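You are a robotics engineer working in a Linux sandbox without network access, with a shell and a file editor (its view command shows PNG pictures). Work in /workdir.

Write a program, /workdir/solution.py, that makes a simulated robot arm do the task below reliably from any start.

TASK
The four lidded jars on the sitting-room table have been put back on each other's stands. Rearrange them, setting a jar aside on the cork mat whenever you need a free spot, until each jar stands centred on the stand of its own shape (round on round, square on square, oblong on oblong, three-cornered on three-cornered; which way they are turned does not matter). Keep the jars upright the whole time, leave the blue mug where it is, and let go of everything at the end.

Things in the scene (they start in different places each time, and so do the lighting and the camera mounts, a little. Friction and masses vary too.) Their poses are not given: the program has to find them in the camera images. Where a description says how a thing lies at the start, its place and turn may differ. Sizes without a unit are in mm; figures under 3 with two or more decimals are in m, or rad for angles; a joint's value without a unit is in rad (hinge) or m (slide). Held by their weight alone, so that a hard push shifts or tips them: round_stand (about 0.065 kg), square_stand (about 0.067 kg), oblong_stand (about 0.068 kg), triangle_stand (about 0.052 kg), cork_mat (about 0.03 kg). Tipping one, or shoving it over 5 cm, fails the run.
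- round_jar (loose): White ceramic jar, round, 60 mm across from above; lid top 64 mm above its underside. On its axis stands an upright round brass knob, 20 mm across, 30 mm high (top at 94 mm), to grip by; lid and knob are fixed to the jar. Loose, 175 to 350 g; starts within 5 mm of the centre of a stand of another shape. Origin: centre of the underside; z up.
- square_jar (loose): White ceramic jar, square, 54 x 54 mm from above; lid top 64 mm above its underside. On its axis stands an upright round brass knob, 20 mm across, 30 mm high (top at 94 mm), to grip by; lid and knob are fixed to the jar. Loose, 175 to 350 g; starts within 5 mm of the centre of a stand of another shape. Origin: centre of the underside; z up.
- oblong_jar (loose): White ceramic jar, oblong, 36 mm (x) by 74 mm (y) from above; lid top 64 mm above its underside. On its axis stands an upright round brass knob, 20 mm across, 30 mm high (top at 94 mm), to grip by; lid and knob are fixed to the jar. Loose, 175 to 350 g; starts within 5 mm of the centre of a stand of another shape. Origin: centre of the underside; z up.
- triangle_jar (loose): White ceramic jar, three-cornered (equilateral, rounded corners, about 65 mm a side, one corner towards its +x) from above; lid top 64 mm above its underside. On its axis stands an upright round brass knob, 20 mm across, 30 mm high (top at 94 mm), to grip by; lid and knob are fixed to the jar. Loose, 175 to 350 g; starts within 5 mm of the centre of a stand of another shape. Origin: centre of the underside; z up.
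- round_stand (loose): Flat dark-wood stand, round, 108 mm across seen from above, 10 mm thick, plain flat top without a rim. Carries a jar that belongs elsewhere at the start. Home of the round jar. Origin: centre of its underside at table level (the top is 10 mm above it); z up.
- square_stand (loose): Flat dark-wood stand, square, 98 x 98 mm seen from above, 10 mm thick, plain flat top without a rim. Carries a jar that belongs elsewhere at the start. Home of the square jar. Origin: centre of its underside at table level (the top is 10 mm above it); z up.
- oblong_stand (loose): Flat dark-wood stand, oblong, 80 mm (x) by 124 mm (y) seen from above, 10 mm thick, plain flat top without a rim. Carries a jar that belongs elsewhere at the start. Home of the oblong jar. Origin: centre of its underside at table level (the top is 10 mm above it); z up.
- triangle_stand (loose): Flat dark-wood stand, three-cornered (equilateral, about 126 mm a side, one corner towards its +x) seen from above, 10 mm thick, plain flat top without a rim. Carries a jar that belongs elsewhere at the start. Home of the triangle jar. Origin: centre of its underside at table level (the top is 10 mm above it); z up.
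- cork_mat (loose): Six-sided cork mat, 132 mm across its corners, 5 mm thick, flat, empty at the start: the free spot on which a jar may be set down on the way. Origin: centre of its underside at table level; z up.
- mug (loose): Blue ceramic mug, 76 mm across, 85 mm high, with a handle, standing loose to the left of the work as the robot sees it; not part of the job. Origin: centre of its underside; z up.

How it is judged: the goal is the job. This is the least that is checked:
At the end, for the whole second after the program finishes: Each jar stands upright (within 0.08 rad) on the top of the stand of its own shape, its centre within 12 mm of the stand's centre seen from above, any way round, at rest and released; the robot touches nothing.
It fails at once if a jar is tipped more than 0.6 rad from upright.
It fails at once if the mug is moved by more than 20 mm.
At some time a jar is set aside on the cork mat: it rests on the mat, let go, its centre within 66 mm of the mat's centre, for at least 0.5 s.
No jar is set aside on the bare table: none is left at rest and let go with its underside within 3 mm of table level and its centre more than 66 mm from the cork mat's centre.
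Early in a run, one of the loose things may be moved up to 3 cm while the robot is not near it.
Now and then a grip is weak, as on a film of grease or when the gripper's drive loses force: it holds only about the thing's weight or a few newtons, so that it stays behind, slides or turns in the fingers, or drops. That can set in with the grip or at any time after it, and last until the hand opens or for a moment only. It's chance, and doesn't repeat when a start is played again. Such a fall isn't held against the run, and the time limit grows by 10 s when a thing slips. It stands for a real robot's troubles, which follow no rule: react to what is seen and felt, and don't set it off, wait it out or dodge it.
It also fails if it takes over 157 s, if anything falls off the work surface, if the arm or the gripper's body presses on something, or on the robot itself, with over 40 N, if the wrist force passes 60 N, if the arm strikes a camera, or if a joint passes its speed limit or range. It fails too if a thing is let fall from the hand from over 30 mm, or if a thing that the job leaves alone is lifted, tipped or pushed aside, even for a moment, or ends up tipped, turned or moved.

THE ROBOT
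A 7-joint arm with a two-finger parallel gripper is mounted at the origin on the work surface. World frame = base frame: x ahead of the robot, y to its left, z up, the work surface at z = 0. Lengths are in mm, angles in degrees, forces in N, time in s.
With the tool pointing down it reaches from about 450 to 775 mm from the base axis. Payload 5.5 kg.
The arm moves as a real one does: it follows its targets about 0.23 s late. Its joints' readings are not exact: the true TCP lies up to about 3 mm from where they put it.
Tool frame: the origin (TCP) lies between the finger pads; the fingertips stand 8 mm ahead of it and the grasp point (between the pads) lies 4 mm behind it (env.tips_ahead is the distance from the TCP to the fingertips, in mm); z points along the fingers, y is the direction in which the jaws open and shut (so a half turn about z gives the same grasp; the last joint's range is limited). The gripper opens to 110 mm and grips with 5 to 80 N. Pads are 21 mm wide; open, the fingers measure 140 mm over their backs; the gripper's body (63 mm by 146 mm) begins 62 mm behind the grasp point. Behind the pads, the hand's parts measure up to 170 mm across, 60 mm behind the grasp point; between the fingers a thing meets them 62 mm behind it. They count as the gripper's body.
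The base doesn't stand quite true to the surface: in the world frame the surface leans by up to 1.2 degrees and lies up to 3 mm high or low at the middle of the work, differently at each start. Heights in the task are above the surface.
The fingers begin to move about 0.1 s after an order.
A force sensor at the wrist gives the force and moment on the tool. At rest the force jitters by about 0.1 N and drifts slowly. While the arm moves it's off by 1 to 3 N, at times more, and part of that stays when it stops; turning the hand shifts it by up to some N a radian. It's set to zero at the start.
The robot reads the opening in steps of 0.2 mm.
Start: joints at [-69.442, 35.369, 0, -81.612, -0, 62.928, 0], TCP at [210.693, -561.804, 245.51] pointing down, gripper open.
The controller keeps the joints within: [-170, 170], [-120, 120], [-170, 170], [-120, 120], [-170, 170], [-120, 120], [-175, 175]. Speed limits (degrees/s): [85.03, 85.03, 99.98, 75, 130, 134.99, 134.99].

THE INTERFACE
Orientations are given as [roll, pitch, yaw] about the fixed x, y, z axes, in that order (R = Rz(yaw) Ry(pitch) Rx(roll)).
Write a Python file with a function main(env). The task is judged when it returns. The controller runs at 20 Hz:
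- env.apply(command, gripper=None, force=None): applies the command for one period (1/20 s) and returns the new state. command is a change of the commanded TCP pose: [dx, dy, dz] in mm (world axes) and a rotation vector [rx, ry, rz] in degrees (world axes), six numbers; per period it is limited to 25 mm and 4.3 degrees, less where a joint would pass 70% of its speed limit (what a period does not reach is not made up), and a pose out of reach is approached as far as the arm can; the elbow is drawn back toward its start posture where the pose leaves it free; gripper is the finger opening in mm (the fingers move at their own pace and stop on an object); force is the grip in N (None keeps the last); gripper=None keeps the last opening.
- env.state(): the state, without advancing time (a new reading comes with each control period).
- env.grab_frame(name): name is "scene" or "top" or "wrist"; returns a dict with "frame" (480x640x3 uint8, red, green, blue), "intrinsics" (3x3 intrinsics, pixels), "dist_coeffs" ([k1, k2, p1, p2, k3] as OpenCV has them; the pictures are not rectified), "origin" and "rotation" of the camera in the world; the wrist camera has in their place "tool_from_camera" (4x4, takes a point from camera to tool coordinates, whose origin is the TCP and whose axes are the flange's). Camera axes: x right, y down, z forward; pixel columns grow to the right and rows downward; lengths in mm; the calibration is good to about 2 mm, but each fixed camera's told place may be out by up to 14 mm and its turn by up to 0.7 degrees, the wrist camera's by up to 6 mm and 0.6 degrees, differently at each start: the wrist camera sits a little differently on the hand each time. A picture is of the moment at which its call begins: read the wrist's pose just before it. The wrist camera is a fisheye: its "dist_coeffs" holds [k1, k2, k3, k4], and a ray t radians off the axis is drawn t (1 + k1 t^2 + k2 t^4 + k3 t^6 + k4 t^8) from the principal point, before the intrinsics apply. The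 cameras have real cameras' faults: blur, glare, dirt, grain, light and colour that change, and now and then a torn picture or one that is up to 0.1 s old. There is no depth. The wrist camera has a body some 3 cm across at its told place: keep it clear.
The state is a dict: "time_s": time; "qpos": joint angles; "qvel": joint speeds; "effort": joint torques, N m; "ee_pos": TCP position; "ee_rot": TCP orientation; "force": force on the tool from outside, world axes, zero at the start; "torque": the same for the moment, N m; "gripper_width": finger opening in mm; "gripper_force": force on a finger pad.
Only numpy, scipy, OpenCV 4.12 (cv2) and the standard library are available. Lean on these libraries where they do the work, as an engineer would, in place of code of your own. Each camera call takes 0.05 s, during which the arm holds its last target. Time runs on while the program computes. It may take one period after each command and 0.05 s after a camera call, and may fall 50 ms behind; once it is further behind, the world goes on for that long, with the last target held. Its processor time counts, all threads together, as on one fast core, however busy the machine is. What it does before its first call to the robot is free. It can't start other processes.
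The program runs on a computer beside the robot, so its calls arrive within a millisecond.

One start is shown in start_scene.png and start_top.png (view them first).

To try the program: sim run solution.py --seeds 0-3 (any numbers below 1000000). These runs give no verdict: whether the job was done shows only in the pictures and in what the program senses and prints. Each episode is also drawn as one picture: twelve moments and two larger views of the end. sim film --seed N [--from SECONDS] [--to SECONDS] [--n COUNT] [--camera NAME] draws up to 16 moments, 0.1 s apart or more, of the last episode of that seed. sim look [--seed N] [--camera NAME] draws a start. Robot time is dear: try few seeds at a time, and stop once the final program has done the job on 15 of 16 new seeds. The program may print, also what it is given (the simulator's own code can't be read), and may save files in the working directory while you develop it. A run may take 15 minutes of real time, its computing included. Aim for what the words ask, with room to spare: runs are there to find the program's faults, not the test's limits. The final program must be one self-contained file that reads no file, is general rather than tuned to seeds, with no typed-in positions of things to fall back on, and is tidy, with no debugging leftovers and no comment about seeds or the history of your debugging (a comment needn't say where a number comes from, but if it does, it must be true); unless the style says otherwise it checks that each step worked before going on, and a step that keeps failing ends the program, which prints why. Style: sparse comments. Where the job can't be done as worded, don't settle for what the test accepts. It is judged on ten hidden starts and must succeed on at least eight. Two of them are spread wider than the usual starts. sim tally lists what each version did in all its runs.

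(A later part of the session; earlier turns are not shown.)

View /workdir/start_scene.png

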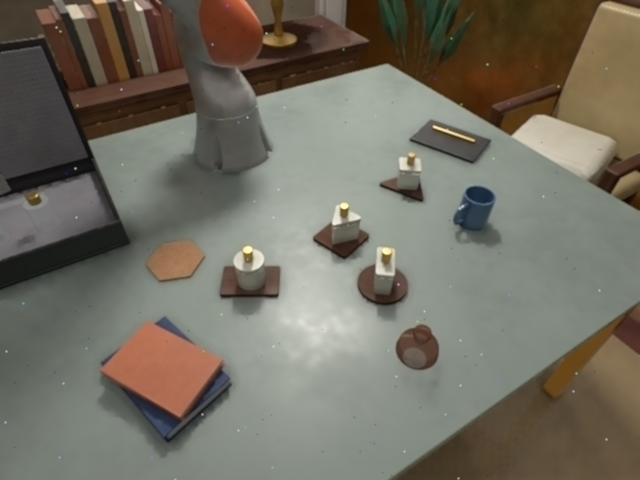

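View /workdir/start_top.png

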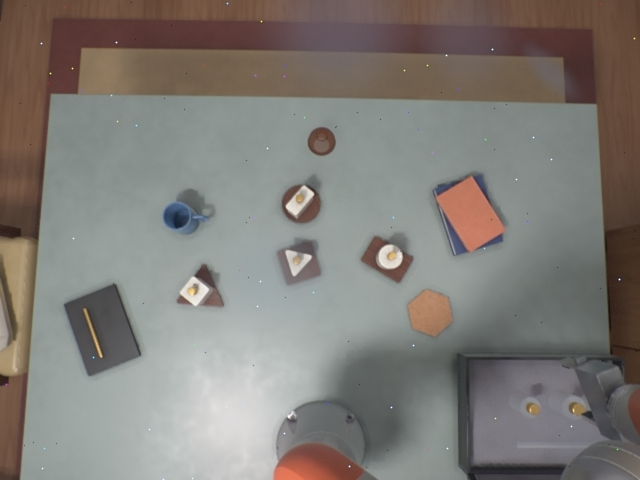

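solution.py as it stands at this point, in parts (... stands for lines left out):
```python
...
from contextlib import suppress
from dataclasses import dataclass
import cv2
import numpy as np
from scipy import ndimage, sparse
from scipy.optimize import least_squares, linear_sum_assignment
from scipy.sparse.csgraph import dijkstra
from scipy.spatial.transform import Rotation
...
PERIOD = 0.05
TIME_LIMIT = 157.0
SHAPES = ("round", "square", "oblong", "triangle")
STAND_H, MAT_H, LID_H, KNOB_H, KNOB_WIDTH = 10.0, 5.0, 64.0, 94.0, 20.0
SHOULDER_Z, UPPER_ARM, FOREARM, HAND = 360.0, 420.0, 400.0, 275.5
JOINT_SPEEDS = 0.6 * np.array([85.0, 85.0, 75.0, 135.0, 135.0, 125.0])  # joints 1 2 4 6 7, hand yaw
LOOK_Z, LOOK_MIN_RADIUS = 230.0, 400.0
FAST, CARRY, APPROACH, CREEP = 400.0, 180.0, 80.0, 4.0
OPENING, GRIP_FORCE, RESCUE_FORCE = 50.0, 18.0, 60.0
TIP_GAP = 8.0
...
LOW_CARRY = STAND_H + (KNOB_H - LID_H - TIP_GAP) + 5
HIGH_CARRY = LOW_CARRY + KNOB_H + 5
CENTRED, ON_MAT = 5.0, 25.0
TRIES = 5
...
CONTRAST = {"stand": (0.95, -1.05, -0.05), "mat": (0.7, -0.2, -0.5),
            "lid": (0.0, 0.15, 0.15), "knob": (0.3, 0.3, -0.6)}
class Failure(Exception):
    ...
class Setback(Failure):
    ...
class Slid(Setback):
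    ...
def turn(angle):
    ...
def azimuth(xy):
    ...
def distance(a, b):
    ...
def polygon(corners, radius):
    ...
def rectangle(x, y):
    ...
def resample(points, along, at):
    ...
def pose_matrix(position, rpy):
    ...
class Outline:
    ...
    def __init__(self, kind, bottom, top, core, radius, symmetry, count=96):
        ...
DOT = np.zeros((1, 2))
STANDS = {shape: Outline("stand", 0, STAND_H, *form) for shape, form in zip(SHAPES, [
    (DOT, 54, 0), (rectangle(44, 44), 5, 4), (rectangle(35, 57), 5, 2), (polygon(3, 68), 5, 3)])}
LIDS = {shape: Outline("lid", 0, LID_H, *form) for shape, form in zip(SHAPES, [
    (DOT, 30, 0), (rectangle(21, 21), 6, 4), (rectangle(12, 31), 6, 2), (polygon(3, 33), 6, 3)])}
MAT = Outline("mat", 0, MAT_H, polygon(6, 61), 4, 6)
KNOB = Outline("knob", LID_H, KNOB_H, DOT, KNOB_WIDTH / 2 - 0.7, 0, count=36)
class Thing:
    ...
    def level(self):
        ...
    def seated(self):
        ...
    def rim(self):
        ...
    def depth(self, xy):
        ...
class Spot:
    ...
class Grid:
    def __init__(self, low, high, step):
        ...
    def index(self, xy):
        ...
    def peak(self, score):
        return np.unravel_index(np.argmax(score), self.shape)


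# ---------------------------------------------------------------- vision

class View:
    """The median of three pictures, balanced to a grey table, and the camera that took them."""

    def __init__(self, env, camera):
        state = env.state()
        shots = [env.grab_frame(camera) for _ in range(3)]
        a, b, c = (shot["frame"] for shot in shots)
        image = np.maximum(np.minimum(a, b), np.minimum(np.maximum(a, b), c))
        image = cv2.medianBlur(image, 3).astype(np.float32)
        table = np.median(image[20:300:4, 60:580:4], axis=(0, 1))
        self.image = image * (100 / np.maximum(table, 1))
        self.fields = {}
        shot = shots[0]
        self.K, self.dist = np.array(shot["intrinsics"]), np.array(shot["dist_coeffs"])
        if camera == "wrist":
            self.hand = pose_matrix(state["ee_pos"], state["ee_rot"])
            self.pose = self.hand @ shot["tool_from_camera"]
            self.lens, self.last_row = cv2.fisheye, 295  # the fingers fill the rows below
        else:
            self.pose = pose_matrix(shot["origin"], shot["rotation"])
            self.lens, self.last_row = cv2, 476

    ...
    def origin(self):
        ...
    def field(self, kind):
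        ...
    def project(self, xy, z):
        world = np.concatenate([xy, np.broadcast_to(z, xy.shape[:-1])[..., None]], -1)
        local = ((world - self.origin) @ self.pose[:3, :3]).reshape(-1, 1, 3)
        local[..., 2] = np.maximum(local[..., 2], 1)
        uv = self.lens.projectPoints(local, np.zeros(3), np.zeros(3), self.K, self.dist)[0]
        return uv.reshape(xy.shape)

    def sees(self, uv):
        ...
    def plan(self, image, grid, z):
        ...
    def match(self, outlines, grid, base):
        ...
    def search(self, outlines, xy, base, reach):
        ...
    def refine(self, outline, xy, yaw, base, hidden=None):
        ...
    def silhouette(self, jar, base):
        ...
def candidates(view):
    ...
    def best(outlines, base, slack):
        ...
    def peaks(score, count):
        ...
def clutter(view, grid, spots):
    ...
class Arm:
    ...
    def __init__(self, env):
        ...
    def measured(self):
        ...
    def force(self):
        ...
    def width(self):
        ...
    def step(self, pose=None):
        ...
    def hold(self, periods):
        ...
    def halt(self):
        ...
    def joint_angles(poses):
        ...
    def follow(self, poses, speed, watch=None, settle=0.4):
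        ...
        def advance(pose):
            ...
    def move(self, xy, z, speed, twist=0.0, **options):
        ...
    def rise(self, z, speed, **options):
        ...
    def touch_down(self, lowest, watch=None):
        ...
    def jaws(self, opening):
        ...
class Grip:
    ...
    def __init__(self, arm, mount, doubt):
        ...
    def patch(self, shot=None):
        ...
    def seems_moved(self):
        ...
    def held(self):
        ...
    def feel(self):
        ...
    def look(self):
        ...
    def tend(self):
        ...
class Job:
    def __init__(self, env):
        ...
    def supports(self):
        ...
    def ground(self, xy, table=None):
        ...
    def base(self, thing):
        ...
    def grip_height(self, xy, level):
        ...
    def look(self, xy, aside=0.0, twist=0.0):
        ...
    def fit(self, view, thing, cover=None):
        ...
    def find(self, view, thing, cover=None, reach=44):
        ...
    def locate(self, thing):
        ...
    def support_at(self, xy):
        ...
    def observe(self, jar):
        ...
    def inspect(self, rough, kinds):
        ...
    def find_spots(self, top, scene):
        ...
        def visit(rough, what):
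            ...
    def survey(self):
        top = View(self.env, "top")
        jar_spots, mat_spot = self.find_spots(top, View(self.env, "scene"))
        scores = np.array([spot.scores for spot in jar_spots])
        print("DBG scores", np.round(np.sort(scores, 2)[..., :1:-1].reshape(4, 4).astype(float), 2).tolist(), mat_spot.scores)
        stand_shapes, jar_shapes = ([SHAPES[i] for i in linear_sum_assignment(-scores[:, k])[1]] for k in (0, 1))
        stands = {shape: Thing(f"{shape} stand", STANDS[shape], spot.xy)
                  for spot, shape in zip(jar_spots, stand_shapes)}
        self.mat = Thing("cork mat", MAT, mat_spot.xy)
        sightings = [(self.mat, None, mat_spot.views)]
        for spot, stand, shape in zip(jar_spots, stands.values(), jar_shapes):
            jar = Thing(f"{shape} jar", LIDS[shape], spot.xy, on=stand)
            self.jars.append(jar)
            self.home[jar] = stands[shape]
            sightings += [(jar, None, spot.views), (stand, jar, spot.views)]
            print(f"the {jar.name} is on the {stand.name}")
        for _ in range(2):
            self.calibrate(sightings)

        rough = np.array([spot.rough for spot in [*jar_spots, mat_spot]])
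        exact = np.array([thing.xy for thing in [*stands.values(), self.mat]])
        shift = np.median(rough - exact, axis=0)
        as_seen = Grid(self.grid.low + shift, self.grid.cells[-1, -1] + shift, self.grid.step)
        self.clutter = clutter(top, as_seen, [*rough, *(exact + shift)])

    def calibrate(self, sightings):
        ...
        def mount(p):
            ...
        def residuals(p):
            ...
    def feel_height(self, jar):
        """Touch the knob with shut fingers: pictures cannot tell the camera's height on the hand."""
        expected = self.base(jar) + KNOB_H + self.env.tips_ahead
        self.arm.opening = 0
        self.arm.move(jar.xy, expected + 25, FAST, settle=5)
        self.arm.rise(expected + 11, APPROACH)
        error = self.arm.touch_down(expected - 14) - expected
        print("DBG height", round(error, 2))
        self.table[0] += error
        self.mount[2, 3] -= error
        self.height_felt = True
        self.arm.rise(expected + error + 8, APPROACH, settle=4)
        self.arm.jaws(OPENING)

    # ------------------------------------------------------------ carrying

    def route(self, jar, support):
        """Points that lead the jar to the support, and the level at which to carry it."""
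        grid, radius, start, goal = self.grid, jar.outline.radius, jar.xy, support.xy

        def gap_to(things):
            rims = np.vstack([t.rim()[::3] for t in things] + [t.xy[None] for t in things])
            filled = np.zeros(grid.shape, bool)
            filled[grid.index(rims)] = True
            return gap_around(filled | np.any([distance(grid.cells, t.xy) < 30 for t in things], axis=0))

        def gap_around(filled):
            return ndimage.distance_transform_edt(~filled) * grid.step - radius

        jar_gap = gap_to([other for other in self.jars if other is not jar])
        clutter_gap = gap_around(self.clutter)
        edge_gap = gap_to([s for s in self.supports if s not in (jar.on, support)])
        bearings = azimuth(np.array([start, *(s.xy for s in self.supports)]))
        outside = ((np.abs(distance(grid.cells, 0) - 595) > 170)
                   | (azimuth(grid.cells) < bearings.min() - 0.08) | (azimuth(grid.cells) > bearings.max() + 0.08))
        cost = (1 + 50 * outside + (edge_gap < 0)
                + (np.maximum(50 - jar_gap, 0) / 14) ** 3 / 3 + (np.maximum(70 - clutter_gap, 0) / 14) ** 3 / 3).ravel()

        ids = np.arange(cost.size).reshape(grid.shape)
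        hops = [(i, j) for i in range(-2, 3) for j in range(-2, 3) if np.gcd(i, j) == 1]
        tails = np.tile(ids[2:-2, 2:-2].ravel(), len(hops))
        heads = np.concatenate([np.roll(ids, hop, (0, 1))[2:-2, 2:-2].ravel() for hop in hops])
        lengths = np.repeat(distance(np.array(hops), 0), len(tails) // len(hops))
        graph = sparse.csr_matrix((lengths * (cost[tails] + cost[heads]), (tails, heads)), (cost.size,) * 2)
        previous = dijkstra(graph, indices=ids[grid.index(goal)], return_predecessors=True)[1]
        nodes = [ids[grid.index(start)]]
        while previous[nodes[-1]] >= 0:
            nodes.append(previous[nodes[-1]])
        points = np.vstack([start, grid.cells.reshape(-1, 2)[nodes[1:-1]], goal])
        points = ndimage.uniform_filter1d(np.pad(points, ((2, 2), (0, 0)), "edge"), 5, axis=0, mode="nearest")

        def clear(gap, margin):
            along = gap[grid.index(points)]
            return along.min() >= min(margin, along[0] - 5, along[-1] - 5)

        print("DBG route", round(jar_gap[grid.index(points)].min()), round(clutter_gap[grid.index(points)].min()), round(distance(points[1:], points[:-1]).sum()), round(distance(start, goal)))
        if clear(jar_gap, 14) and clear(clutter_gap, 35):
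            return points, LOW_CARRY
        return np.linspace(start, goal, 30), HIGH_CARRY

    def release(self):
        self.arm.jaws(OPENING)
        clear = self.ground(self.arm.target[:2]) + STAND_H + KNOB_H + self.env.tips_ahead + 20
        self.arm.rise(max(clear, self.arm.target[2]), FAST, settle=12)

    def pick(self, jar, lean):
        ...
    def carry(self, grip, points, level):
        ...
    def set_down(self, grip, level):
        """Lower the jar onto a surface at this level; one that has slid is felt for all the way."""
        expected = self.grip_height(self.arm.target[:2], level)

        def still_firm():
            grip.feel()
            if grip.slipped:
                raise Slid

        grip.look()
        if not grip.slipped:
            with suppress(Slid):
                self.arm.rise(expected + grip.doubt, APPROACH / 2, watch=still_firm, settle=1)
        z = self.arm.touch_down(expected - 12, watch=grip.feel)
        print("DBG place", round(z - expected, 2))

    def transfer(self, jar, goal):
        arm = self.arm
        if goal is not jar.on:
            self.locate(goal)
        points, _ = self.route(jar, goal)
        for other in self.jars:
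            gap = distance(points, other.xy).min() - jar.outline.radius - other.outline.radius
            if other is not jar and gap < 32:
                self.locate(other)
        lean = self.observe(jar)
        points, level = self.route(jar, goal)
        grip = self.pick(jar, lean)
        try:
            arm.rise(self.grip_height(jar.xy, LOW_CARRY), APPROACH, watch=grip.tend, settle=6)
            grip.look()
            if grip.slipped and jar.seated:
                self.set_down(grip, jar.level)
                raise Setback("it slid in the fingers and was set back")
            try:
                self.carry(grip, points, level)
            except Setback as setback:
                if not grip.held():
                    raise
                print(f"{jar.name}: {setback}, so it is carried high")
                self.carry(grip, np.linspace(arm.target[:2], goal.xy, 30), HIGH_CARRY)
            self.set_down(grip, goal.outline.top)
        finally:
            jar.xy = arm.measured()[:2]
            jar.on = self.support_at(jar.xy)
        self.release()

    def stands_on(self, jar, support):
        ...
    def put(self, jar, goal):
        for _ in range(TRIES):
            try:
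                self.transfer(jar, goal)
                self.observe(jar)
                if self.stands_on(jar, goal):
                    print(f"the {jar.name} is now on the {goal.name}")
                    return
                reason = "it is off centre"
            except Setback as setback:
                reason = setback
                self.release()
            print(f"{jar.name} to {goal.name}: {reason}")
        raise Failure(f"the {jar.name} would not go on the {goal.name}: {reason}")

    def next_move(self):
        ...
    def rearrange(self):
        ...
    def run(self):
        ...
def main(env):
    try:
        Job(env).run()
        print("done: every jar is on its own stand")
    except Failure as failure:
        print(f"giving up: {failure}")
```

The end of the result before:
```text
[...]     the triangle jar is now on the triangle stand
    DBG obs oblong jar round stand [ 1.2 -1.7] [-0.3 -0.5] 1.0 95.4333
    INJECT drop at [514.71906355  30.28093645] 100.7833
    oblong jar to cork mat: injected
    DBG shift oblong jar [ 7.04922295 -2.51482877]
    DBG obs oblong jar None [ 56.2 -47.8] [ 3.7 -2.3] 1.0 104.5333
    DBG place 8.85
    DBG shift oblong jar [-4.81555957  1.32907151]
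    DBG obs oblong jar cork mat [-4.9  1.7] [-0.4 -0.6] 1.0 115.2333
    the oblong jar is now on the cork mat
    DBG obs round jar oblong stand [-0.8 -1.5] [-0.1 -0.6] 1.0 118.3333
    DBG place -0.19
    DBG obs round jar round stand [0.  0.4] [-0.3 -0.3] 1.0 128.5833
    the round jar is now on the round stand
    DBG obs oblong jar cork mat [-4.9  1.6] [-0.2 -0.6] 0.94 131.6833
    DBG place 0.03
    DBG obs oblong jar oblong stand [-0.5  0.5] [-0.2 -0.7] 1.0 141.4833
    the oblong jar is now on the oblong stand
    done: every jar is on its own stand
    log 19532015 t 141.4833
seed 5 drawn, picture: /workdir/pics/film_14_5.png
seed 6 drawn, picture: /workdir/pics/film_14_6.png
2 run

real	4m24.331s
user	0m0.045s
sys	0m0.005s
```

```bash
cd /workdir; sim film --seed 5 --from 92 --to 96 --n 12 --camera wrist; cat > fr.py <<'E'
import pickle,sys,cv2,numpy as np
fr,tr=pickle.load(open(f'data/r{sys.argv[1]}.pkl','rb'))
ims=[]
for t in map(float,sys.argv[2:]):
    n,s,f=min(fr,key=lambda x:abs(x[1]['time_s']-t)); ims.append(cv2.imdecode(f['frame'],1)[...,::-1])
cv2.imwrite('z.png',np.hstack(ims))
E
python3 fr.py 19486517 62 95 97
```

View /workdir/pics/part_4_5.png

View /workdir/z.png

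```text
picture: /workdir/pics/part_4_5.png
```

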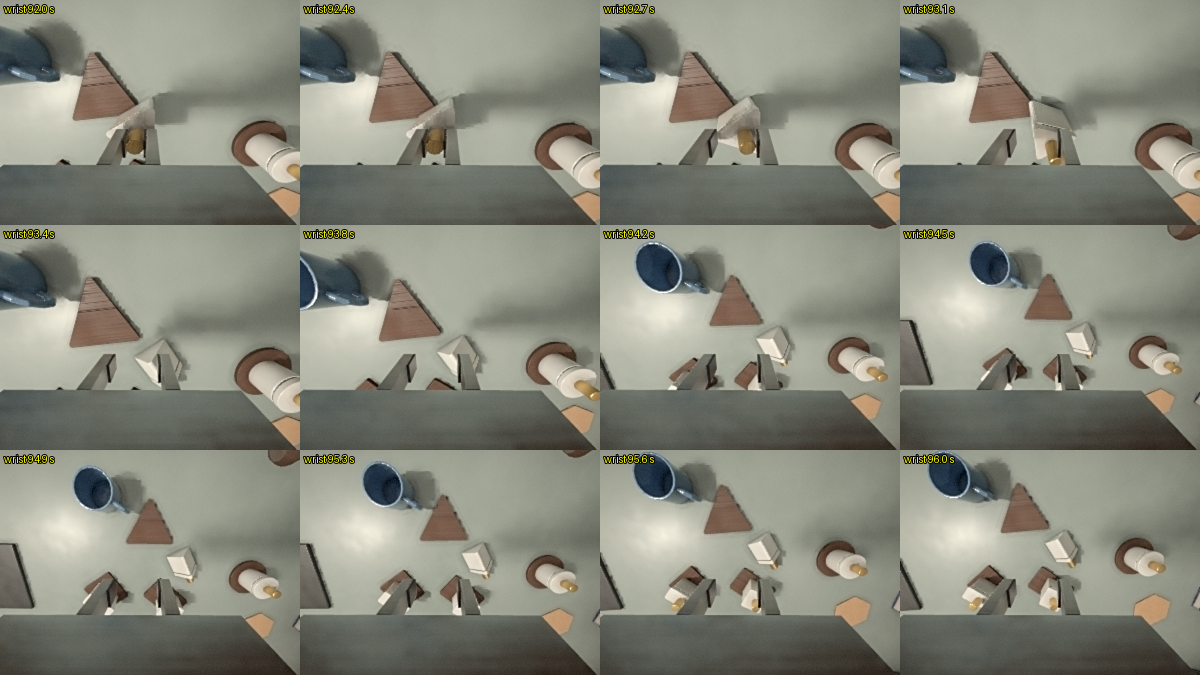

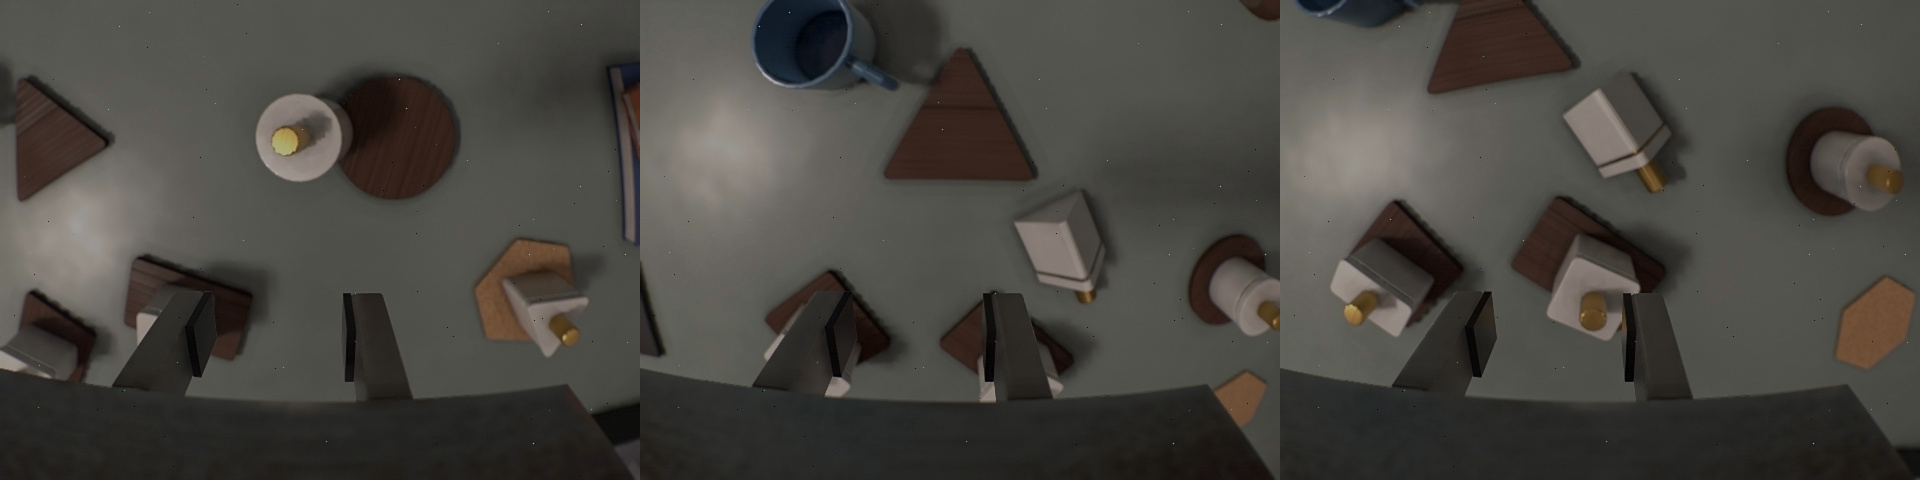

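```bash
cd /workdir; cp solution.py debug_version.py; python3 - <<'E'
s=open('solution.py').read()
def rep(a,b):
    global s
    assert s.count(a)==1,(s.count(a),a)
    s=s.replace(a,b)
def between(a,b,new):
    global s
    i=s.index(a); j=s.index(b,i); s=s[:i]+new+s[j:]
s=''.join(l for l in s.splitlines(True) if 'DBG' not in l)
rep('z = self.arm.touch_down(expected - 12, watch=grip.feel)','self.arm.touch_down(expected - 12, watch=grip.feel)')
rep('self.arm.rise(expected + 11, APPROACH)','self.arm.rise(expected + 13, APPROACH)')
rep('self.arm.move(jar.xy, expected + 25, FAST, settle=5)','self.arm.move(jar.xy, expected + 27, FAST, settle=5)')
rep('self.lens, self.last_row = cv2.fisheye, 295','self.lens, self.last_row = cv2.fisheye.projectPoints, 295')
rep('self.lens, self.last_row = cv2, 476','self.lens, self.last_row = cv2.projectPoints, 476')
rep('''        uv = self.lens.projectPoints(local, np.zeros(3), np.zeros(3), self.K, self.dist)[0]
        return uv.reshape(xy.shape)''','''        return self.lens(local, np.zeros(3), np.zeros(3), self.K, self.dist)[0].reshape(xy.shape)''')
between('    def route(','    def release','''    def route(self, jar, support):
        """Points that lead the jar to the support, and the level at which to carry it."""
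        grid = self.grid
        jar_gap, edge_gap, clutter_gap = (
            ndimage.distance_transform_edt(~taken) * grid.step - jar.outline.radius for taken in (
                grid.cover(other for other in self.jars if other is not jar),
                grid.cover(other for other in self.supports if other not in (jar.on, support)),
                self.clutter))
        bearing, bearings = azimuth(grid.cells), [azimuth(thing.xy) for thing in (jar, *self.supports)]
        astray = ((np.abs(distance(grid.cells, 0) - 595) > 170)
                  | (bearing < min(bearings) - 0.08) | (bearing > max(bearings) + 0.08))
        crowding = np.maximum(50 - jar_gap, 0) ** 3 + np.maximum(70 - clutter_gap, 0) ** 3
        points = grid.cheapest_path(1 + 50 * astray + (edge_gap < 0) + crowding / 8000, jar.xy, support.xy)

        def clear(gap, margin):
            along = gap[grid.index(points)]
            return along.min() >= min(margin, along[0] - 5, along[-1] - 5)

        if clear(jar_gap, 14) and clear(clutter_gap, 35):
            return points, LOW_CARRY
        return np.linspace(jar.xy, support.xy, 30), HIGH_CARRY

''')
rep('''        return np.unravel_index(np.argmax(score), self.shape)
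''','''        return np.unravel_index(np.argmax(score), self.shape)

    def cover(self, things):
        taken = np.zeros(self.shape, np.uint8)
        for thing in things:
            cv2.fillPoly(taken, [np.column_stack(self.index(thing.rim())[::-1]).astype(np.int32)], 1)
        return taken > 0

    def cheapest_path(self, cost, start, goal):
        ids, cost = np.arange(cost.size).reshape(self.shape), cost.ravel()
        hops = [(i, j) for i in range(-2, 3) for j in range(-2, 3) if np.gcd(i, j) == 1]
        tails = np.tile(ids[2:-2, 2:-2].ravel(), len(hops))
        heads = np.concatenate([np.roll(ids, hop, (0, 1))[2:-2, 2:-2].ravel() for hop in hops])
        lengths = np.repeat(distance(np.array(hops), 0), len(tails) // len(hops))
        graph = sparse.csr_matrix((lengths * (cost[tails] + cost[heads]), (tails, heads)), (cost.size,) * 2)
        onward = dijkstra(graph, indices=ids[self.index(goal)], return_predecessors=True)[1]
        nodes = [ids[self.index(start)]]
        while onward[nodes[-1]] >= 0:
            nodes.append(onward[nodes[-1]])
        points = np.vstack([*[start] * 3, self.cells.reshape(-1, 2)[nodes[1:-1]], *[goal] * 3])
        return ndimage.uniform_filter1d(points, 5, axis=0, mode="nearest")
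''')
rep('''            self.set_down(grip, goal.outline.top)
        finally:''','''            self.set_down(grip, goal.outline.top)
            if grip.slipped:
                print(f"the {jar.name} slid in the fingers on the way")
        finally:''')
rep('''        points, level = self.route(jar, goal)
''','''        points, level = self.route(jar, goal)
        if level > LOW_CARRY:
            print(f"no low way is clear, so the {jar.name} is carried high")
''')
rep('''        Job(env).run()
        print("done: every jar is on its own stand")
''','''        Job(env).run()
''')
rep('''                self.observe(jar)
                self.rearrange()
''','''                self.observe(jar)
                self.rearrange()
        print("done, mm off centre:", ", ".join(f"{j.name} {distance(j.xy, j.on.xy):.1f}" for j in self.jars))
''')
rep('''                    print(f"the {jar.name} is now on the {goal.name}")
''','')
rep('''            print(f"the {jar.name} is on the {stand.name}")
''','')
rep('''        for _ in range(2):
            self.calibrate''','''        print("found:", ", ".join(f"{jar.name} on {jar.on.name}" for jar in self.jars))
        for _ in range(2):
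            self.calibrate''')
open('solution.py','w').write(s)
E
cat solution.py; awk 'length>120' solution.py; python3 -m pyflakes solution.py
```

```text
"""Put each jar on the stand of its own shape, using the cork mat as the free spot.

The top camera finds the five spots roughly. The wrist camera tells the shapes apart and places
them by fitting their outlines to edges. Jars are carried low, round whatever stands in the way,
so that one that slips lands upright and can be picked up again.
"""
from contextlib import suppress
from dataclasses import dataclass

import cv2
import numpy as np
from scipy import ndimage, sparse
from scipy.optimize import least_squares, linear_sum_assignment
from scipy.sparse.csgraph import dijkstra
from scipy.spatial.transform import Rotation

cv2.setNumThreads(1)

PERIOD = 0.05
TIME_LIMIT = 157.0
SHAPES = ("round", "square", "oblong", "triangle")
STAND_H, MAT_H, LID_H, KNOB_H, KNOB_WIDTH = 10.0, 5.0, 64.0, 94.0, 20.0

SHOULDER_Z, UPPER_ARM, FOREARM, HAND = 360.0, 420.0, 400.0, 275.5
JOINT_SPEEDS = 0.6 * np.array([85.0, 85.0, 75.0, 135.0, 135.0, 125.0])  # joints 1 2 4 6 7, hand yaw
LOOK_Z, LOOK_MIN_RADIUS = 230.0, 400.0
FAST, CARRY, APPROACH, CREEP = 400.0, 180.0, 80.0, 4.0
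OPENING, GRIP_FORCE, RESCUE_FORCE = 50.0, 18.0, 60.0
TIP_GAP = 8.0
# Even a jar that has slid to the very fingertips must clear the stands.
LOW_CARRY = STAND_H + (KNOB_H - LID_H - TIP_GAP) + 5
HIGH_CARRY = LOW_CARRY + KNOB_H + 5
CENTRED, ON_MAT = 5.0, 25.0
TRIES = 5

# Mixes of red, green and blue that are higher inside each kind of part than around it.
CONTRAST = {"stand": (0.95, -1.05, -0.05), "mat": (0.7, -0.2, -0.5),
            "lid": (0.0, 0.15, 0.15), "knob": (0.3, 0.3, -0.6)}


class Failure(Exception):
    """The job cannot go on."""


class Setback(Failure):
    """A step went wrong in a way that another try may mend."""


class Slid(Setback):
    """The jar is still held, but no longer where it was gripped."""


# ---------------------------------------------------------------- geometry

def turn(angle):
    c, s = np.cos(angle), np.sin(angle)
    return np.array([[c, -s], [s, c]])


def azimuth(xy):
    return np.arctan2(xy[..., 1], xy[..., 0])


def distance(a, b):
    return np.linalg.norm(a - b, axis=-1)


def polygon(corners, radius):
    a = np.arange(corners) * 2 * np.pi / corners
    return radius * np.c_[np.cos(a), np.sin(a)]


def rectangle(x, y):
    return np.array([[x, y], [-x, y], [-x, -y], [x, -y]], float)


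def resample(points, along, at):
    return np.column_stack([np.interp(at, along, column) for column in points.T])


def pose_matrix(position, rpy):
    pose = np.eye(4)
    pose[:3, :3] = Rotation.from_euler("xyz", rpy, degrees=True).as_matrix()
    pose[:3, 3] = position
    return pose


class Outline:
    """A convex polygon grown by a corner radius, as evenly spaced points with normals."""

    def __init__(self, kind, bottom, top, core, radius, symmetry, count=96):
        rays = polygon(360, 1) @ turn(0.001)
        rim = core[np.argmax(rays @ core.T, axis=1)] + radius * rays
        rim = np.vstack([rim, rim[:1]])
        arc = np.r_[0, np.cumsum(distance(rim[1:], rim[:-1]))]
        self.points = resample(rim, arc, np.linspace(0, arc[-1], count, endpoint=False))
        along = np.roll(self.points, -1, 0) - np.roll(self.points, 1, 0)
        self.normals = along @ turn(np.pi / 2) / distance(along, 0)[:, None]
        self.radius = distance(rim, 0).max()
        self.yaws = np.radians(np.arange(0, 360 / symmetry, 6)) if symmetry else np.zeros(1)
        self.kind, self.bottom, self.top = kind, bottom, top


DOT = np.zeros((1, 2))
STANDS = {shape: Outline("stand", 0, STAND_H, *form) for shape, form in zip(SHAPES, [
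    (DOT, 54, 0), (rectangle(44, 44), 5, 4), (rectangle(35, 57), 5, 2), (polygon(3, 68), 5, 3)])}
LIDS = {shape: Outline("lid", 0, LID_H, *form) for shape, form in zip(SHAPES, [
    (DOT, 30, 0), (rectangle(21, 21), 6, 4), (rectangle(12, 31), 6, 2), (polygon(3, 33), 6, 3)])}
MAT = Outline("mat", 0, MAT_H, polygon(6, 61), 4, 6)
KNOB = Outline("knob", LID_H, KNOB_H, DOT, KNOB_WIDTH / 2 - 0.7, 0, count=36)


@dataclass(eq=False)
class Thing:
    name: str
    outline: Outline
    xy: np.ndarray
    yaw: float = 0.0
    on: "Thing" = None

    @property
    def level(self):
        """Height of the underside above the table."""
        return self.on.outline.top if self.on else 0.0

    @property
    def seated(self):
        """Whether it stands well within the edge of a stand or the mat."""
        return self.on is not None and self.on.depth(self.xy) > 20

    def rim(self):
        return self.xy + self.outline.points @ turn(-self.yaw)

    def depth(self, xy):
        """How far xy lies inside the outline; negative outside."""
        return cv2.pointPolygonTest(self.rim().astype(np.float32), xy.tolist(), True)


@dataclass
class Spot:
    """A place as a fixed camera gave it, and as the wrist camera found it."""
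    rough: np.ndarray
    xy: np.ndarray
    views: list
    scores: np.ndarray = None


class Grid:
    def __init__(self, low, high, step):
        self.low, self.step = np.asarray(low, float), step
        self.shape = tuple(np.ceil((high - self.low) / step / 4 - 1e-6).astype(int) * 4 + 1)
        self.cells = self.low + step * np.moveaxis(np.indices(self.shape), 0, -1)

    def index(self, xy):
        index = np.clip(np.rint((xy - self.low) / self.step), 0, np.array(self.shape) - 1)
        return tuple(index.astype(int).T)

    def peak(self, score):
        return np.unravel_index(np.argmax(score), self.shape)

    def cover(self, things):
        taken = np.zeros(self.shape, np.uint8)
        for thing in things:
            cv2.fillPoly(taken, [np.column_stack(self.index(thing.rim())[::-1]).astype(np.int32)], 1)
        return taken > 0

    def cheapest_path(self, cost, start, goal):
        ids, cost = np.arange(cost.size).reshape(self.shape), cost.ravel()
        hops = [(i, j) for i in range(-2, 3) for j in range(-2, 3) if np.gcd(i, j) == 1]
        tails = np.tile(ids[2:-2, 2:-2].ravel(), len(hops))
        heads = np.concatenate([np.roll(ids, hop, (0, 1))[2:-2, 2:-2].ravel() for hop in hops])
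        lengths = np.repeat(distance(np.array(hops), 0), len(tails) // len(hops))
        graph = sparse.csr_matrix((lengths * (cost[tails] + cost[heads]), (tails, heads)), (cost.size,) * 2)
        onward = dijkstra(graph, indices=ids[self.index(goal)], return_predecessors=True)[1]
        nodes = [ids[self.index(start)]]
        while onward[nodes[-1]] >= 0:
            nodes.append(onward[nodes[-1]])
        points = np.vstack([*[start] * 3, self.cells.reshape(-1, 2)[nodes[1:-1]], *[goal] * 3])
        return ndimage.uniform_filter1d(points, 5, axis=0, mode="nearest")


# ---------------------------------------------------------------- vision

class View:
    """The median of three pictures, balanced to a grey table, and the camera that took them."""

    def __init__(self, env, camera):
        state = env.state()
        shots = [env.grab_frame(camera) for _ in range(3)]
        a, b, c = (shot["frame"] for shot in shots)
        image = np.maximum(np.minimum(a, b), np.minimum(np.maximum(a, b), c))
        image = cv2.medianBlur(image, 3).astype(np.float32)
        table = np.median(image[20:300:4, 60:580:4], axis=(0, 1))
        self.image = image * (100 / np.maximum(table, 1))
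        self.fields = {}
        shot = shots[0]
        self.K, self.dist = np.array(shot["intrinsics"]), np.array(shot["dist_coeffs"])
        if camera == "wrist":
            self.hand = pose_matrix(state["ee_pos"], state["ee_rot"])
            self.pose = self.hand @ shot["tool_from_camera"]
            self.lens, self.last_row = cv2.fisheye.projectPoints, 295  # the fingers fill the rows below
        else:
            self.pose = pose_matrix(shot["origin"], shot["rotation"])
            self.lens, self.last_row = cv2.projectPoints, 476

    @property
    def origin(self):
        return self.pose[:3, 3]

    def field(self, kind):
        if kind not in self.fields:
            mixed = cv2.transform(self.image, np.float32([CONTRAST[kind]]))
            self.fields[kind] = cv2.GaussianBlur(mixed, (0, 0), 0.8)
        return self.fields[kind]

    def project(self, xy, z):
        world = np.concatenate([xy, np.broadcast_to(z, xy.shape[:-1])[..., None]], -1)
        local = ((world - self.origin) @ self.pose[:3, :3]).reshape(-1, 1, 3)
        local[..., 2] = np.maximum(local[..., 2], 1)
        return self.lens(local, np.zeros(3), np.zeros(3), self.K, self.dist)[0].reshape(xy.shape)

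    def sees(self, uv):
        return ((uv > 3) & (uv < (636, self.last_row))).all(-1)

    def plan(self, image, grid, z):
        """The image resampled on a level world grid, and where that grid is in sight."""
        uv = self.project(grid.cells[::4, ::4], z).astype(np.float32)
        rows, cols = np.indices(grid.shape, np.float32) / 4
        uv = cv2.remap(uv, cols, rows, cv2.INTER_LINEAR, borderMode=cv2.BORDER_REPLICATE)
        return cv2.remap(image, uv, None, cv2.INTER_LINEAR, borderMode=cv2.BORDER_REPLICATE), self.sees(uv)

    def match(self, outlines, grid, base):
        """For each outline and cell, how well the edges agree (up to 1), and at which yaw."""
        pad = 4 * int(max(o.radius for o in outlines) / grid.step / 4 + 1)
        wide = Grid(grid.low - pad * grid.step, grid.cells[-1, -1] + pad * grid.step, grid.step)
        plan, seen = self.plan(self.field(outlines[0].kind), wide, base + outlines[0].top)
        slope = np.array(np.gradient(cv2.GaussianBlur(plan, (0, 0), 0.8))) * seen
        slope /= np.hypot(np.hypot(*slope), 1.5)
        rows, cols = grid.shape
        results = []
        for outline in outlines:
            scores = np.zeros((len(outline.yaws), rows, cols), np.float32)
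            for score, yaw in zip(scores, outline.yaws):
                cells = np.rint(outline.points[::2] @ turn(-yaw) / grid.step).astype(int) + pad
                for (i, j), (nx, ny) in zip(cells.tolist(), (outline.normals[::2] @ turn(-yaw)).tolist()):
                    window = slope[:, i:i + rows, j:j + cols]
                    score -= nx * window[0] + ny * window[1]
            results.append((scores.max(0) / len(cells), outline.yaws[scores.argmax(0)]))
        return results

    def search(self, outlines, xy, base, reach):
        """The best (score, xy, yaw) of each outline near xy."""
        grid = Grid(xy - reach, xy + reach, 2.0)
        return [(score.max(), grid.cells[grid.peak(score)], yaw[grid.peak(score)])
                for score, yaw in self.match(outlines, grid, base)]

    def refine(self, outline, xy, yaw, base, hidden=None):
        """Fit the outline to the edges; also returns how firmly they hold it (up to 1)."""
        for reach in (5, 3, 2.5):
            arms, normals = outline.points @ turn(-yaw), outline.normals @ turn(-yaw)
            facing = np.sum((self.origin[:2] - xy - arms) * normals, axis=1)
            side = facing * (outline.top - outline.bottom) / (self.origin[2] - base)
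            if outline is KNOB:
                z, usable = np.where(side > 0, outline.bottom, outline.top), True
            else:
                z, usable = np.full(len(arms), outline.top), side < 3
            steps = np.arange(-reach - 0.5, reach + 0.6, 0.5)
            uv = self.project((xy + arms)[:, None] + steps[:, None] * normals[:, None], base + z[:, None])
            usable &= self.sees(uv).all(1)
            if hidden is not None:
                usable &= [cv2.pointPolygonTest(hidden, p, True) < -4 for p in uv[:, len(steps) // 2].tolist()]
            profile = ndimage.map_coordinates(self.field(outline.kind), uv.T[::-1], order=1).T
            drop = profile[:, :-2] - profile[:, 2:]
            strength = drop.max(1)
            crest = np.maximum(drop - 0.6 * strength[:, None], 0)
            offset = crest @ steps[1:-1] / (crest.sum(1) + 1e-9)
            usable &= strength > 1
            # Unknowns: shift in x and y, turn, and an even growth of the outline.
            spin = (arms[:, 0] * normals[:, 1] - arms[:, 1] * normals[:, 0]) / outline.radius
            J = np.c_[normals, spin, np.ones(len(arms))]
            step = np.zeros(4)
            for _ in range(5):
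                weight = usable * np.minimum(strength / 4, 1) / (1 + ((offset - J @ step) / (0.3 * reach)) ** 2)
                step = np.linalg.solve(J.T * weight @ J + np.diag([0.05, 0.05, 0.5, 0.5]), J.T * weight @ offset)
            xy, yaw = xy + step[:2], yaw + step[2] / outline.radius
        good = normals[usable & (np.abs(offset - J @ step) < 1)]
        return xy, yaw, 2 * np.linalg.eigvalsh(good.T @ good)[0] / len(arms)

    def silhouette(self, jar, base):
        uv = [self.project(jar.rim(), base), self.project(jar.rim(), base + LID_H),
              self.project(jar.xy + KNOB.points, base + KNOB_H)]
        return cv2.convexHull(np.vstack(uv).astype(np.float32))


def candidates(view):
    """Likely places of jars on stands, and of the mat, in reach ahead of the robot; best first."""
    grid = Grid((280, -480), (780, 480), 2.5)

    def best(outlines, base, slack):
        score = np.max([s for s, _ in view.match(list(outlines), grid, base)], axis=0)
        return ndimage.maximum_filter(score, slack)

    def peaks(score, count):
        score = np.where(np.abs(distance(grid.cells, 0) - 590) < 210, score, 0)
        found = []
        while len(found) < count and score.max() > 0.3:
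            found.append(grid.cells[grid.peak(score)])
            score[distance(grid.cells, found[-1]) < 85] = 0
        return found

    jars = (best(STANDS.values(), 0, 5) + best(LIDS.values(), STAND_H, 1) + best([KNOB], STAND_H, 3)) / 3
    return {"jar": peaks(jars, 7), "mat": peaks(best([MAT], 0, 1), 3)}


def clutter(view, grid, spots):
    """Cells, away from the spots, whose colour is not the table's."""
    plan = np.log(view.plan(cv2.GaussianBlur(view.image, (0, 0), 1), grid, 0)[0] + 10)
    tint = np.clip(128 + 300 * (plan - np.roll(plan, 1, 2)), 0, 255).astype(np.uint8)
    odd = cv2.absdiff(tint, cv2.medianBlur(tint, 61)).max(2) > 32
    for xy in spots:
        odd &= distance(grid.cells, xy) > 88
    return ndimage.binary_opening(odd, np.ones((2, 2)))


# ---------------------------------------------------------------- arm

class Arm:
    """The arm with its hand pointing down. A pose is x, y, z and the hand's twist from radial."""

    def __init__(self, env):
        self.env = env
        self.target = self.measured()
        self.opening, self.squeeze = OPENING, GRIP_FORCE

    def measured(self):
        state = self.env.state()
        xyz = np.array(state["ee_pos"])
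        twist = (state["ee_rot"][2] - np.degrees(azimuth(xyz))) % 360 - 180
        return np.r_[xyz, twist]

    def force(self):
        return np.array(self.env.state()["force"])

    def width(self):
        return self.env.state()["gripper_width"]

    def step(self, pose=None):
        pose = self.target if pose is None else pose
        change = pose - self.target
        change[3] += np.degrees(azimuth(pose) - azimuth(self.target))
        self.env.apply([*change[:3], 0, 0, change[3]], gripper=self.opening, force=self.squeeze)
< truncated lines 352-515 >
...     for _ in range(4):
            offset = np.array([self.mount[0, 3] + 25, aside - self.mount[1, 3]])
            hand = xy + turn(azimuth(hand) + np.radians(twist)) @ offset
        hand *= max(1, LOOK_MIN_RADIUS / distance(hand, 0))
        self.arm.move(hand, LOOK_Z, FAST, twist)
        view = View(self.env, "wrist")
        view.pose = view.hand @ self.mount
        return view

    def fit(self, view, thing, cover=None):
        """Refine the thing's pose in the view; cover is a jar that may hide part of it."""
        hidden = view.silhouette(cover, self.base(cover)) if cover else None
        xy, yaw, firmness = view.refine(thing.outline, thing.xy, thing.yaw, self.base(thing), hidden)
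        if firmness > 0.15:
            thing.xy, thing.yaw = xy, yaw
        return firmness > 0.15

    def find(self, view, thing, cover=None, reach=44):
        (score, xy, yaw), = view.search([thing.outline], thing.xy, self.base(thing), reach)
        guess = Thing(thing.name, thing.outline, xy, yaw, thing.on)
        if score < 0.45 or not self.fit(view, guess, cover):
            return False
        thing.xy, thing.yaw = guess.xy, guess.yaw
        return True

    def locate(self, thing):
        """Measure the thing from above, from other viewpoints if need be; returns the view."""
        reach = 44
        for aside in (0, 0, 45, -45, 0):
            expected = thing.xy
            view = self.look(expected, aside)
            if not self.find(view, thing, reach=reach):
                reach = 100
            elif distance(thing.xy, expected) < 20:
                return view
        raise Setback(f"cannot see the {thing.name}")

    def support_at(self, xy):
        return next((s for s in self.supports if s.depth(xy) > 0), None)

    def observe(self, jar):
        """Measure the jar, what it stands on, and how far its knob leans."""
        for aside in (None, 40, -40):
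            view = self.locate(jar) if aside is None else self.look(jar.xy, aside)
            nearest = min(self.supports, key=lambda s: distance(s.xy, jar.xy))
            if distance(nearest.xy, jar.xy) > 45 or self.find(view, nearest, cover=jar):
                break
        else:
            raise Setback(f"cannot see the {nearest.name} under the {jar.name}")
        jar.on = self.support_at(jar.xy)
        (_, top, _), = view.search([KNOB], jar.xy, self.base(jar), 16)
        knob, _, firmness = view.refine(KNOB, top, 0, self.base(jar))
        return knob - jar.xy if firmness > 0.2 else np.zeros(2)

    # ------------------------------------------------------------ survey

    def inspect(self, rough, kinds):
        """Look at a place from two sides; a Spot if outlines of the given kinds are there."""
        spot, scores = Spot(rough, rough, []), []
        for aside in (-42, 42):
            spot.views.append(self.look(spot.xy, aside))
            found = [spot.views[-1].search(outlines, spot.xy, base, 56) for outlines, base in kinds]
            scores.append([[hit[0] for hit in hits] for hits in found])
            score, centre, _ = max(found[0], key=lambda hit: hit[0])
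            if score > 0.5:
                spot.xy = centre
        spot.scores = np.mean(scores, axis=0)
        return spot if spot.scores.max(1).mean() > 0.62 else None

    def find_spots(self, top, scene):
        """The four spots with a jar and the one with the mat; the scene camera is the reserve."""
        kinds = {"jar": [(list(STANDS.values()), 0), (list(LIDS.values()), STAND_H)], "mat": [([MAT], 0)]}
        wanted, spots, order = {"jar": 4, "mat": 1}, {"jar": [], "mat": []}, []

        def visit(rough, what):
            if len(spots[what]) < wanted[what] and all(distance(rough, s.xy) > 65 for s in order):
                spot = self.inspect(rough, kinds[what])
                if spot and all(distance(spot.xy, s.xy) > 65 for s in order):
                    spots[what].append(spot)
                    order.append(spot)

        places = candidates(top)
        likeliest = [(xy, what) for what in wanted for xy in places[what][:wanted[what]]]
        for xy, what in sorted(likeliest, key=lambda place: azimuth(place[0])):
            visit(xy, what)
        for what, count in wanted.items():
            if len(spots[what]) < count:
                reserve = candidates(scene)[what]
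                for xy in reserve[:count] + places[what][count:] + reserve[count:]:
                    visit(xy, what)
            if len(spots[what]) < count:
                raise Failure(f"found {len(spots[what])} of the {count} {what} spots")
        # Views with the hand twisted show where the camera sits on it.
        order[-1].views += [self.look(order[-1].xy, twist=twist) for twist in (-60, 60)]
        return spots["jar"], spots["mat"][0]

    def survey(self):
        top = View(self.env, "top")
        jar_spots, mat_spot = self.find_spots(top, View(self.env, "scene"))
        scores = np.array([spot.scores for spot in jar_spots])
        stand_shapes, jar_shapes = ([SHAPES[i] for i in linear_sum_assignment(-scores[:, k])[1]] for k in (0, 1))
        stands = {shape: Thing(f"{shape} stand", STANDS[shape], spot.xy)
                  for spot, shape in zip(jar_spots, stand_shapes)}
        self.mat = Thing("cork mat", MAT, mat_spot.xy)
        sightings = [(self.mat, None, mat_spot.views)]
        for spot, stand, shape in zip(jar_spots, stands.values(), jar_shapes):
            jar = Thing(f"{shape} jar", LIDS[shape], spot.xy, on=stand)
            self.jars.append(jar)
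            self.home[jar] = stands[shape]
            sightings += [(jar, None, spot.views), (stand, jar, spot.views)]
        print("found:", ", ".join(f"{jar.name} on {jar.on.name}" for jar in self.jars))
        for _ in range(2):
            self.calibrate(sightings)

        rough = np.array([spot.rough for spot in [*jar_spots, mat_spot]])
        exact = np.array([thing.xy for thing in [*stands.values(), self.mat]])
        shift = np.median(rough - exact, axis=0)
        as_seen = Grid(self.grid.low + shift, self.grid.cells[-1, -1] + shift, self.grid.step)
        self.clutter = clutter(top, as_seen, [*rough, *(exact + shift)])

    def calibrate(self, sightings):
        """Adjust the camera mount and the table plane so that all views of each thing agree."""
        things, seen = [], []
        for thing, cover, views in sightings:
            for view in views:
                view.pose = view.hand @ self.mount
                if self.find(view, thing, cover):
                    centre = np.r_[thing.xy, self.base(thing) + thing.outline.top, 1]
                    seen.append((len(things), view.hand, np.linalg.solve(view.pose, centre)[:3]))
            things.append(thing)
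        if len(seen) < 12:
            raise Failure("the wrist camera's pictures are too poor to measure from")
        which, hands, rays = map(np.array, zip(*seen))
        heights = np.array([t.level + t.outline.top for t in things])

        def mount(p):
            return pose_matrix([p[0], p[1], 0], [0, 0, 0]) @ self.mount @ pose_matrix([0, 0, 0], p[2:5])

        def residuals(p):
            xy = p[8:].reshape(-1, 2)
            centres = np.c_[xy, self.ground(xy, p[5:8]) + heights, np.ones(len(xy))][which]
            local = np.linalg.solve(hands @ mount(p), centres[..., None])[..., 0]
            miss = local[:, :2] - rays[:, :2] * local[:, 2:3] / rays[:, 2:]
            return np.r_[miss.ravel() / 0.3, p[:8] / (10, 10, 0.3, 0.3, 0.3, 15, 0.03, 0.03)]

        start = np.r_[np.zeros(5), self.table, np.ravel([t.xy for t in things])]
        p = least_squares(residuals, start, loss="soft_l1", x_scale="jac", ftol=1e-5).x
        self.mount, self.table = mount(p), p[5:8]
        for thing, xy in zip(things, p[8:].reshape(-1, 2)):
            thing.xy = xy

    def feel_height(self, jar):
        """Touch the knob with shut fingers: pictures cannot tell the camera's height on the hand."""
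        expected = self.base(jar) + KNOB_H + self.env.tips_ahead
        self.arm.opening = 0
        self.arm.move(jar.xy, expected + 27, FAST, settle=5)
        self.arm.rise(expected + 13, APPROACH)
        error = self.arm.touch_down(expected - 14) - expected
        self.table[0] += error
        self.mount[2, 3] -= error
        self.height_felt = True
        self.arm.rise(expected + error + 8, APPROACH, settle=4)
        self.arm.jaws(OPENING)

    # ------------------------------------------------------------ carrying

    def route(self, jar, support):
        """Points that lead the jar to the support, and the level at which to carry it."""
        grid = self.grid
        jar_gap, edge_gap, clutter_gap = (
            ndimage.distance_transform_edt(~taken) * grid.step - jar.outline.radius for taken in (
                grid.cover(other for other in self.jars if other is not jar),
                grid.cover(other for other in self.supports if other not in (jar.on, support)),
                self.clutter))
        bearing, bearings = azimuth(grid.cells), [azimuth(thing.xy) for thing in (jar, *self.supports)]
        astray = ((np.abs(distance(grid.cells, 0) - 595) > 170)
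                  | (bearing < min(bearings) - 0.08) | (bearing > max(bearings) + 0.08))
        crowding = np.maximum(50 - jar_gap, 0) ** 3 + np.maximum(70 - clutter_gap, 0) ** 3
        points = grid.cheapest_path(1 + 50 * astray + (edge_gap < 0) + crowding / 8000, jar.xy, support.xy)

        def clear(gap, margin):
            along = gap[grid.index(points)]
            return along.min() >= min(margin, along[0] - 5, along[-1] - 5)

        if clear(jar_gap, 14) and clear(clutter_gap, 35):
            return points, LOW_CARRY
        return np.linspace(jar.xy, support.xy, 30), HIGH_CARRY

    def release(self):
        self.arm.jaws(OPENING)
        clear = self.ground(self.arm.target[:2]) + STAND_H + KNOB_H + self.env.tips_ahead + 20
        self.arm.rise(max(clear, self.arm.target[2]), FAST, settle=12)

    def pick(self, jar, lean):
        arm, knob, level, twist = self.arm, jar.xy, jar.level, 0.0
        if not jar.seated and distance(lean, 0) > 3.5:
            # The jar rests on an edge: jaws that shut along the lean set it upright.
            knob, level = jar.xy + 0.7 * lean, STAND_H
            twist = np.degrees(azimuth(lean) - azimuth(knob)) % 180 - 90
        if self.height_felt:
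            arm.move(knob, self.grip_height(knob, STAND_H) + 40, FAST, twist, settle=3)
        else:
            self.feel_height(jar)
        arm.move(knob, self.grip_height(knob, level), APPROACH, twist, settle=0.7)
        if abs(arm.jaws(0) - KNOB_WIDTH) > 3:
            raise Setback("the fingers missed the knob")
        return Grip(arm, self.mount, doubt=4 if jar.seated else 18)

    def carry(self, grip, points, level):
        arm = self.arm
        if level > LOW_CARRY:
            arm.rise(self.grip_height(points[0], level), CARRY, watch=grip.tend, settle=6)
        twists = np.full(len(points), arm.target[3])
        arm.follow(np.c_[points, self.grip_height(points, level), twists], CARRY, watch=grip.tend, settle=4)
        if level > LOW_CARRY:
            arm.rise(self.grip_height(points[-1], LOW_CARRY), APPROACH, watch=grip.tend, settle=3)

    def set_down(self, grip, level):
        """Lower the jar onto a surface at this level; one that has slid is felt for all the way."""
        expected = self.grip_height(self.arm.target[:2], level)

        def still_firm():
            grip.feel()
            if grip.slipped:
                raise Slid

        grip.look()
        if not grip.slipped:
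            with suppress(Slid):
                self.arm.rise(expected + grip.doubt, APPROACH / 2, watch=still_firm, settle=1)
        self.arm.touch_down(expected - 12, watch=grip.feel)

    def transfer(self, jar, goal):
        arm = self.arm
        if goal is not jar.on:
            self.locate(goal)
        points, _ = self.route(jar, goal)
        for other in self.jars:
            gap = distance(points, other.xy).min() - jar.outline.radius - other.outline.radius
            if other is not jar and gap < 32:
                self.locate(other)
        lean = self.observe(jar)
        points, level = self.route(jar, goal)
        if level > LOW_CARRY:
            print(f"no low way is clear, so the {jar.name} is carried high")
        grip = self.pick(jar, lean)
        try:
            arm.rise(self.grip_height(jar.xy, LOW_CARRY), APPROACH, watch=grip.tend, settle=6)
            grip.look()
            if grip.slipped and jar.seated:
                self.set_down(grip, jar.level)
                raise Setback("it slid in the fingers and was set back")
            try:
                self.carry(grip, points, level)
            except Setback as setback:
                if not grip.held():
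                    raise
                print(f"{jar.name}: {setback}, so it is carried high")
                self.carry(grip, np.linspace(arm.target[:2], goal.xy, 30), HIGH_CARRY)
            self.set_down(grip, goal.outline.top)
            if grip.slipped:
                print(f"the {jar.name} slid in the fingers on the way")
        finally:
            jar.xy = arm.measured()[:2]
            jar.on = self.support_at(jar.xy)
        self.release()

    def stands_on(self, jar, support):
        return jar.on is support and distance(jar.xy, support.xy) < (ON_MAT if support is self.mat else CENTRED)

    def put(self, jar, goal):
        for _ in range(TRIES):
            try:
                self.transfer(jar, goal)
                self.observe(jar)
                if self.stands_on(jar, goal):
                    return
                reason = "it is off centre"
            except Setback as setback:
                reason = setback
                self.release()
            print(f"{jar.name} to {goal.name}: {reason}")
        raise Failure(f"the {jar.name} would not go on the {goal.name}: {reason}")

    def next_move(self):
        astray = [jar for jar in self.jars if not self.stands_on(jar, self.home[jar])]
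        for jar in astray:
            if all(other is jar or other.on is not self.home[jar] for other in self.jars):
                return jar, self.home[jar]
        return (min(astray, key=lambda jar: distance(jar.xy, self.mat.xy)), self.mat) if astray else None

    def rearrange(self):
        while move := self.next_move():
            self.put(*move)

    def run(self):
        self.survey()
        self.rearrange()
        for jar in sorted(self.jars, key=lambda jar: azimuth(jar.xy)):
            if self.env.state()["time_s"] < TIME_LIMIT - 22:
                self.observe(jar)
                self.rearrange()
        print("done, mm off centre:", ", ".join(f"{j.name} {distance(j.xy, j.on.xy):.1f}" for j in self.jars))


def main(env):
    try:
        Job(env).run()
    except Failure as failure:
        print(f"giving up: {failure}")
```

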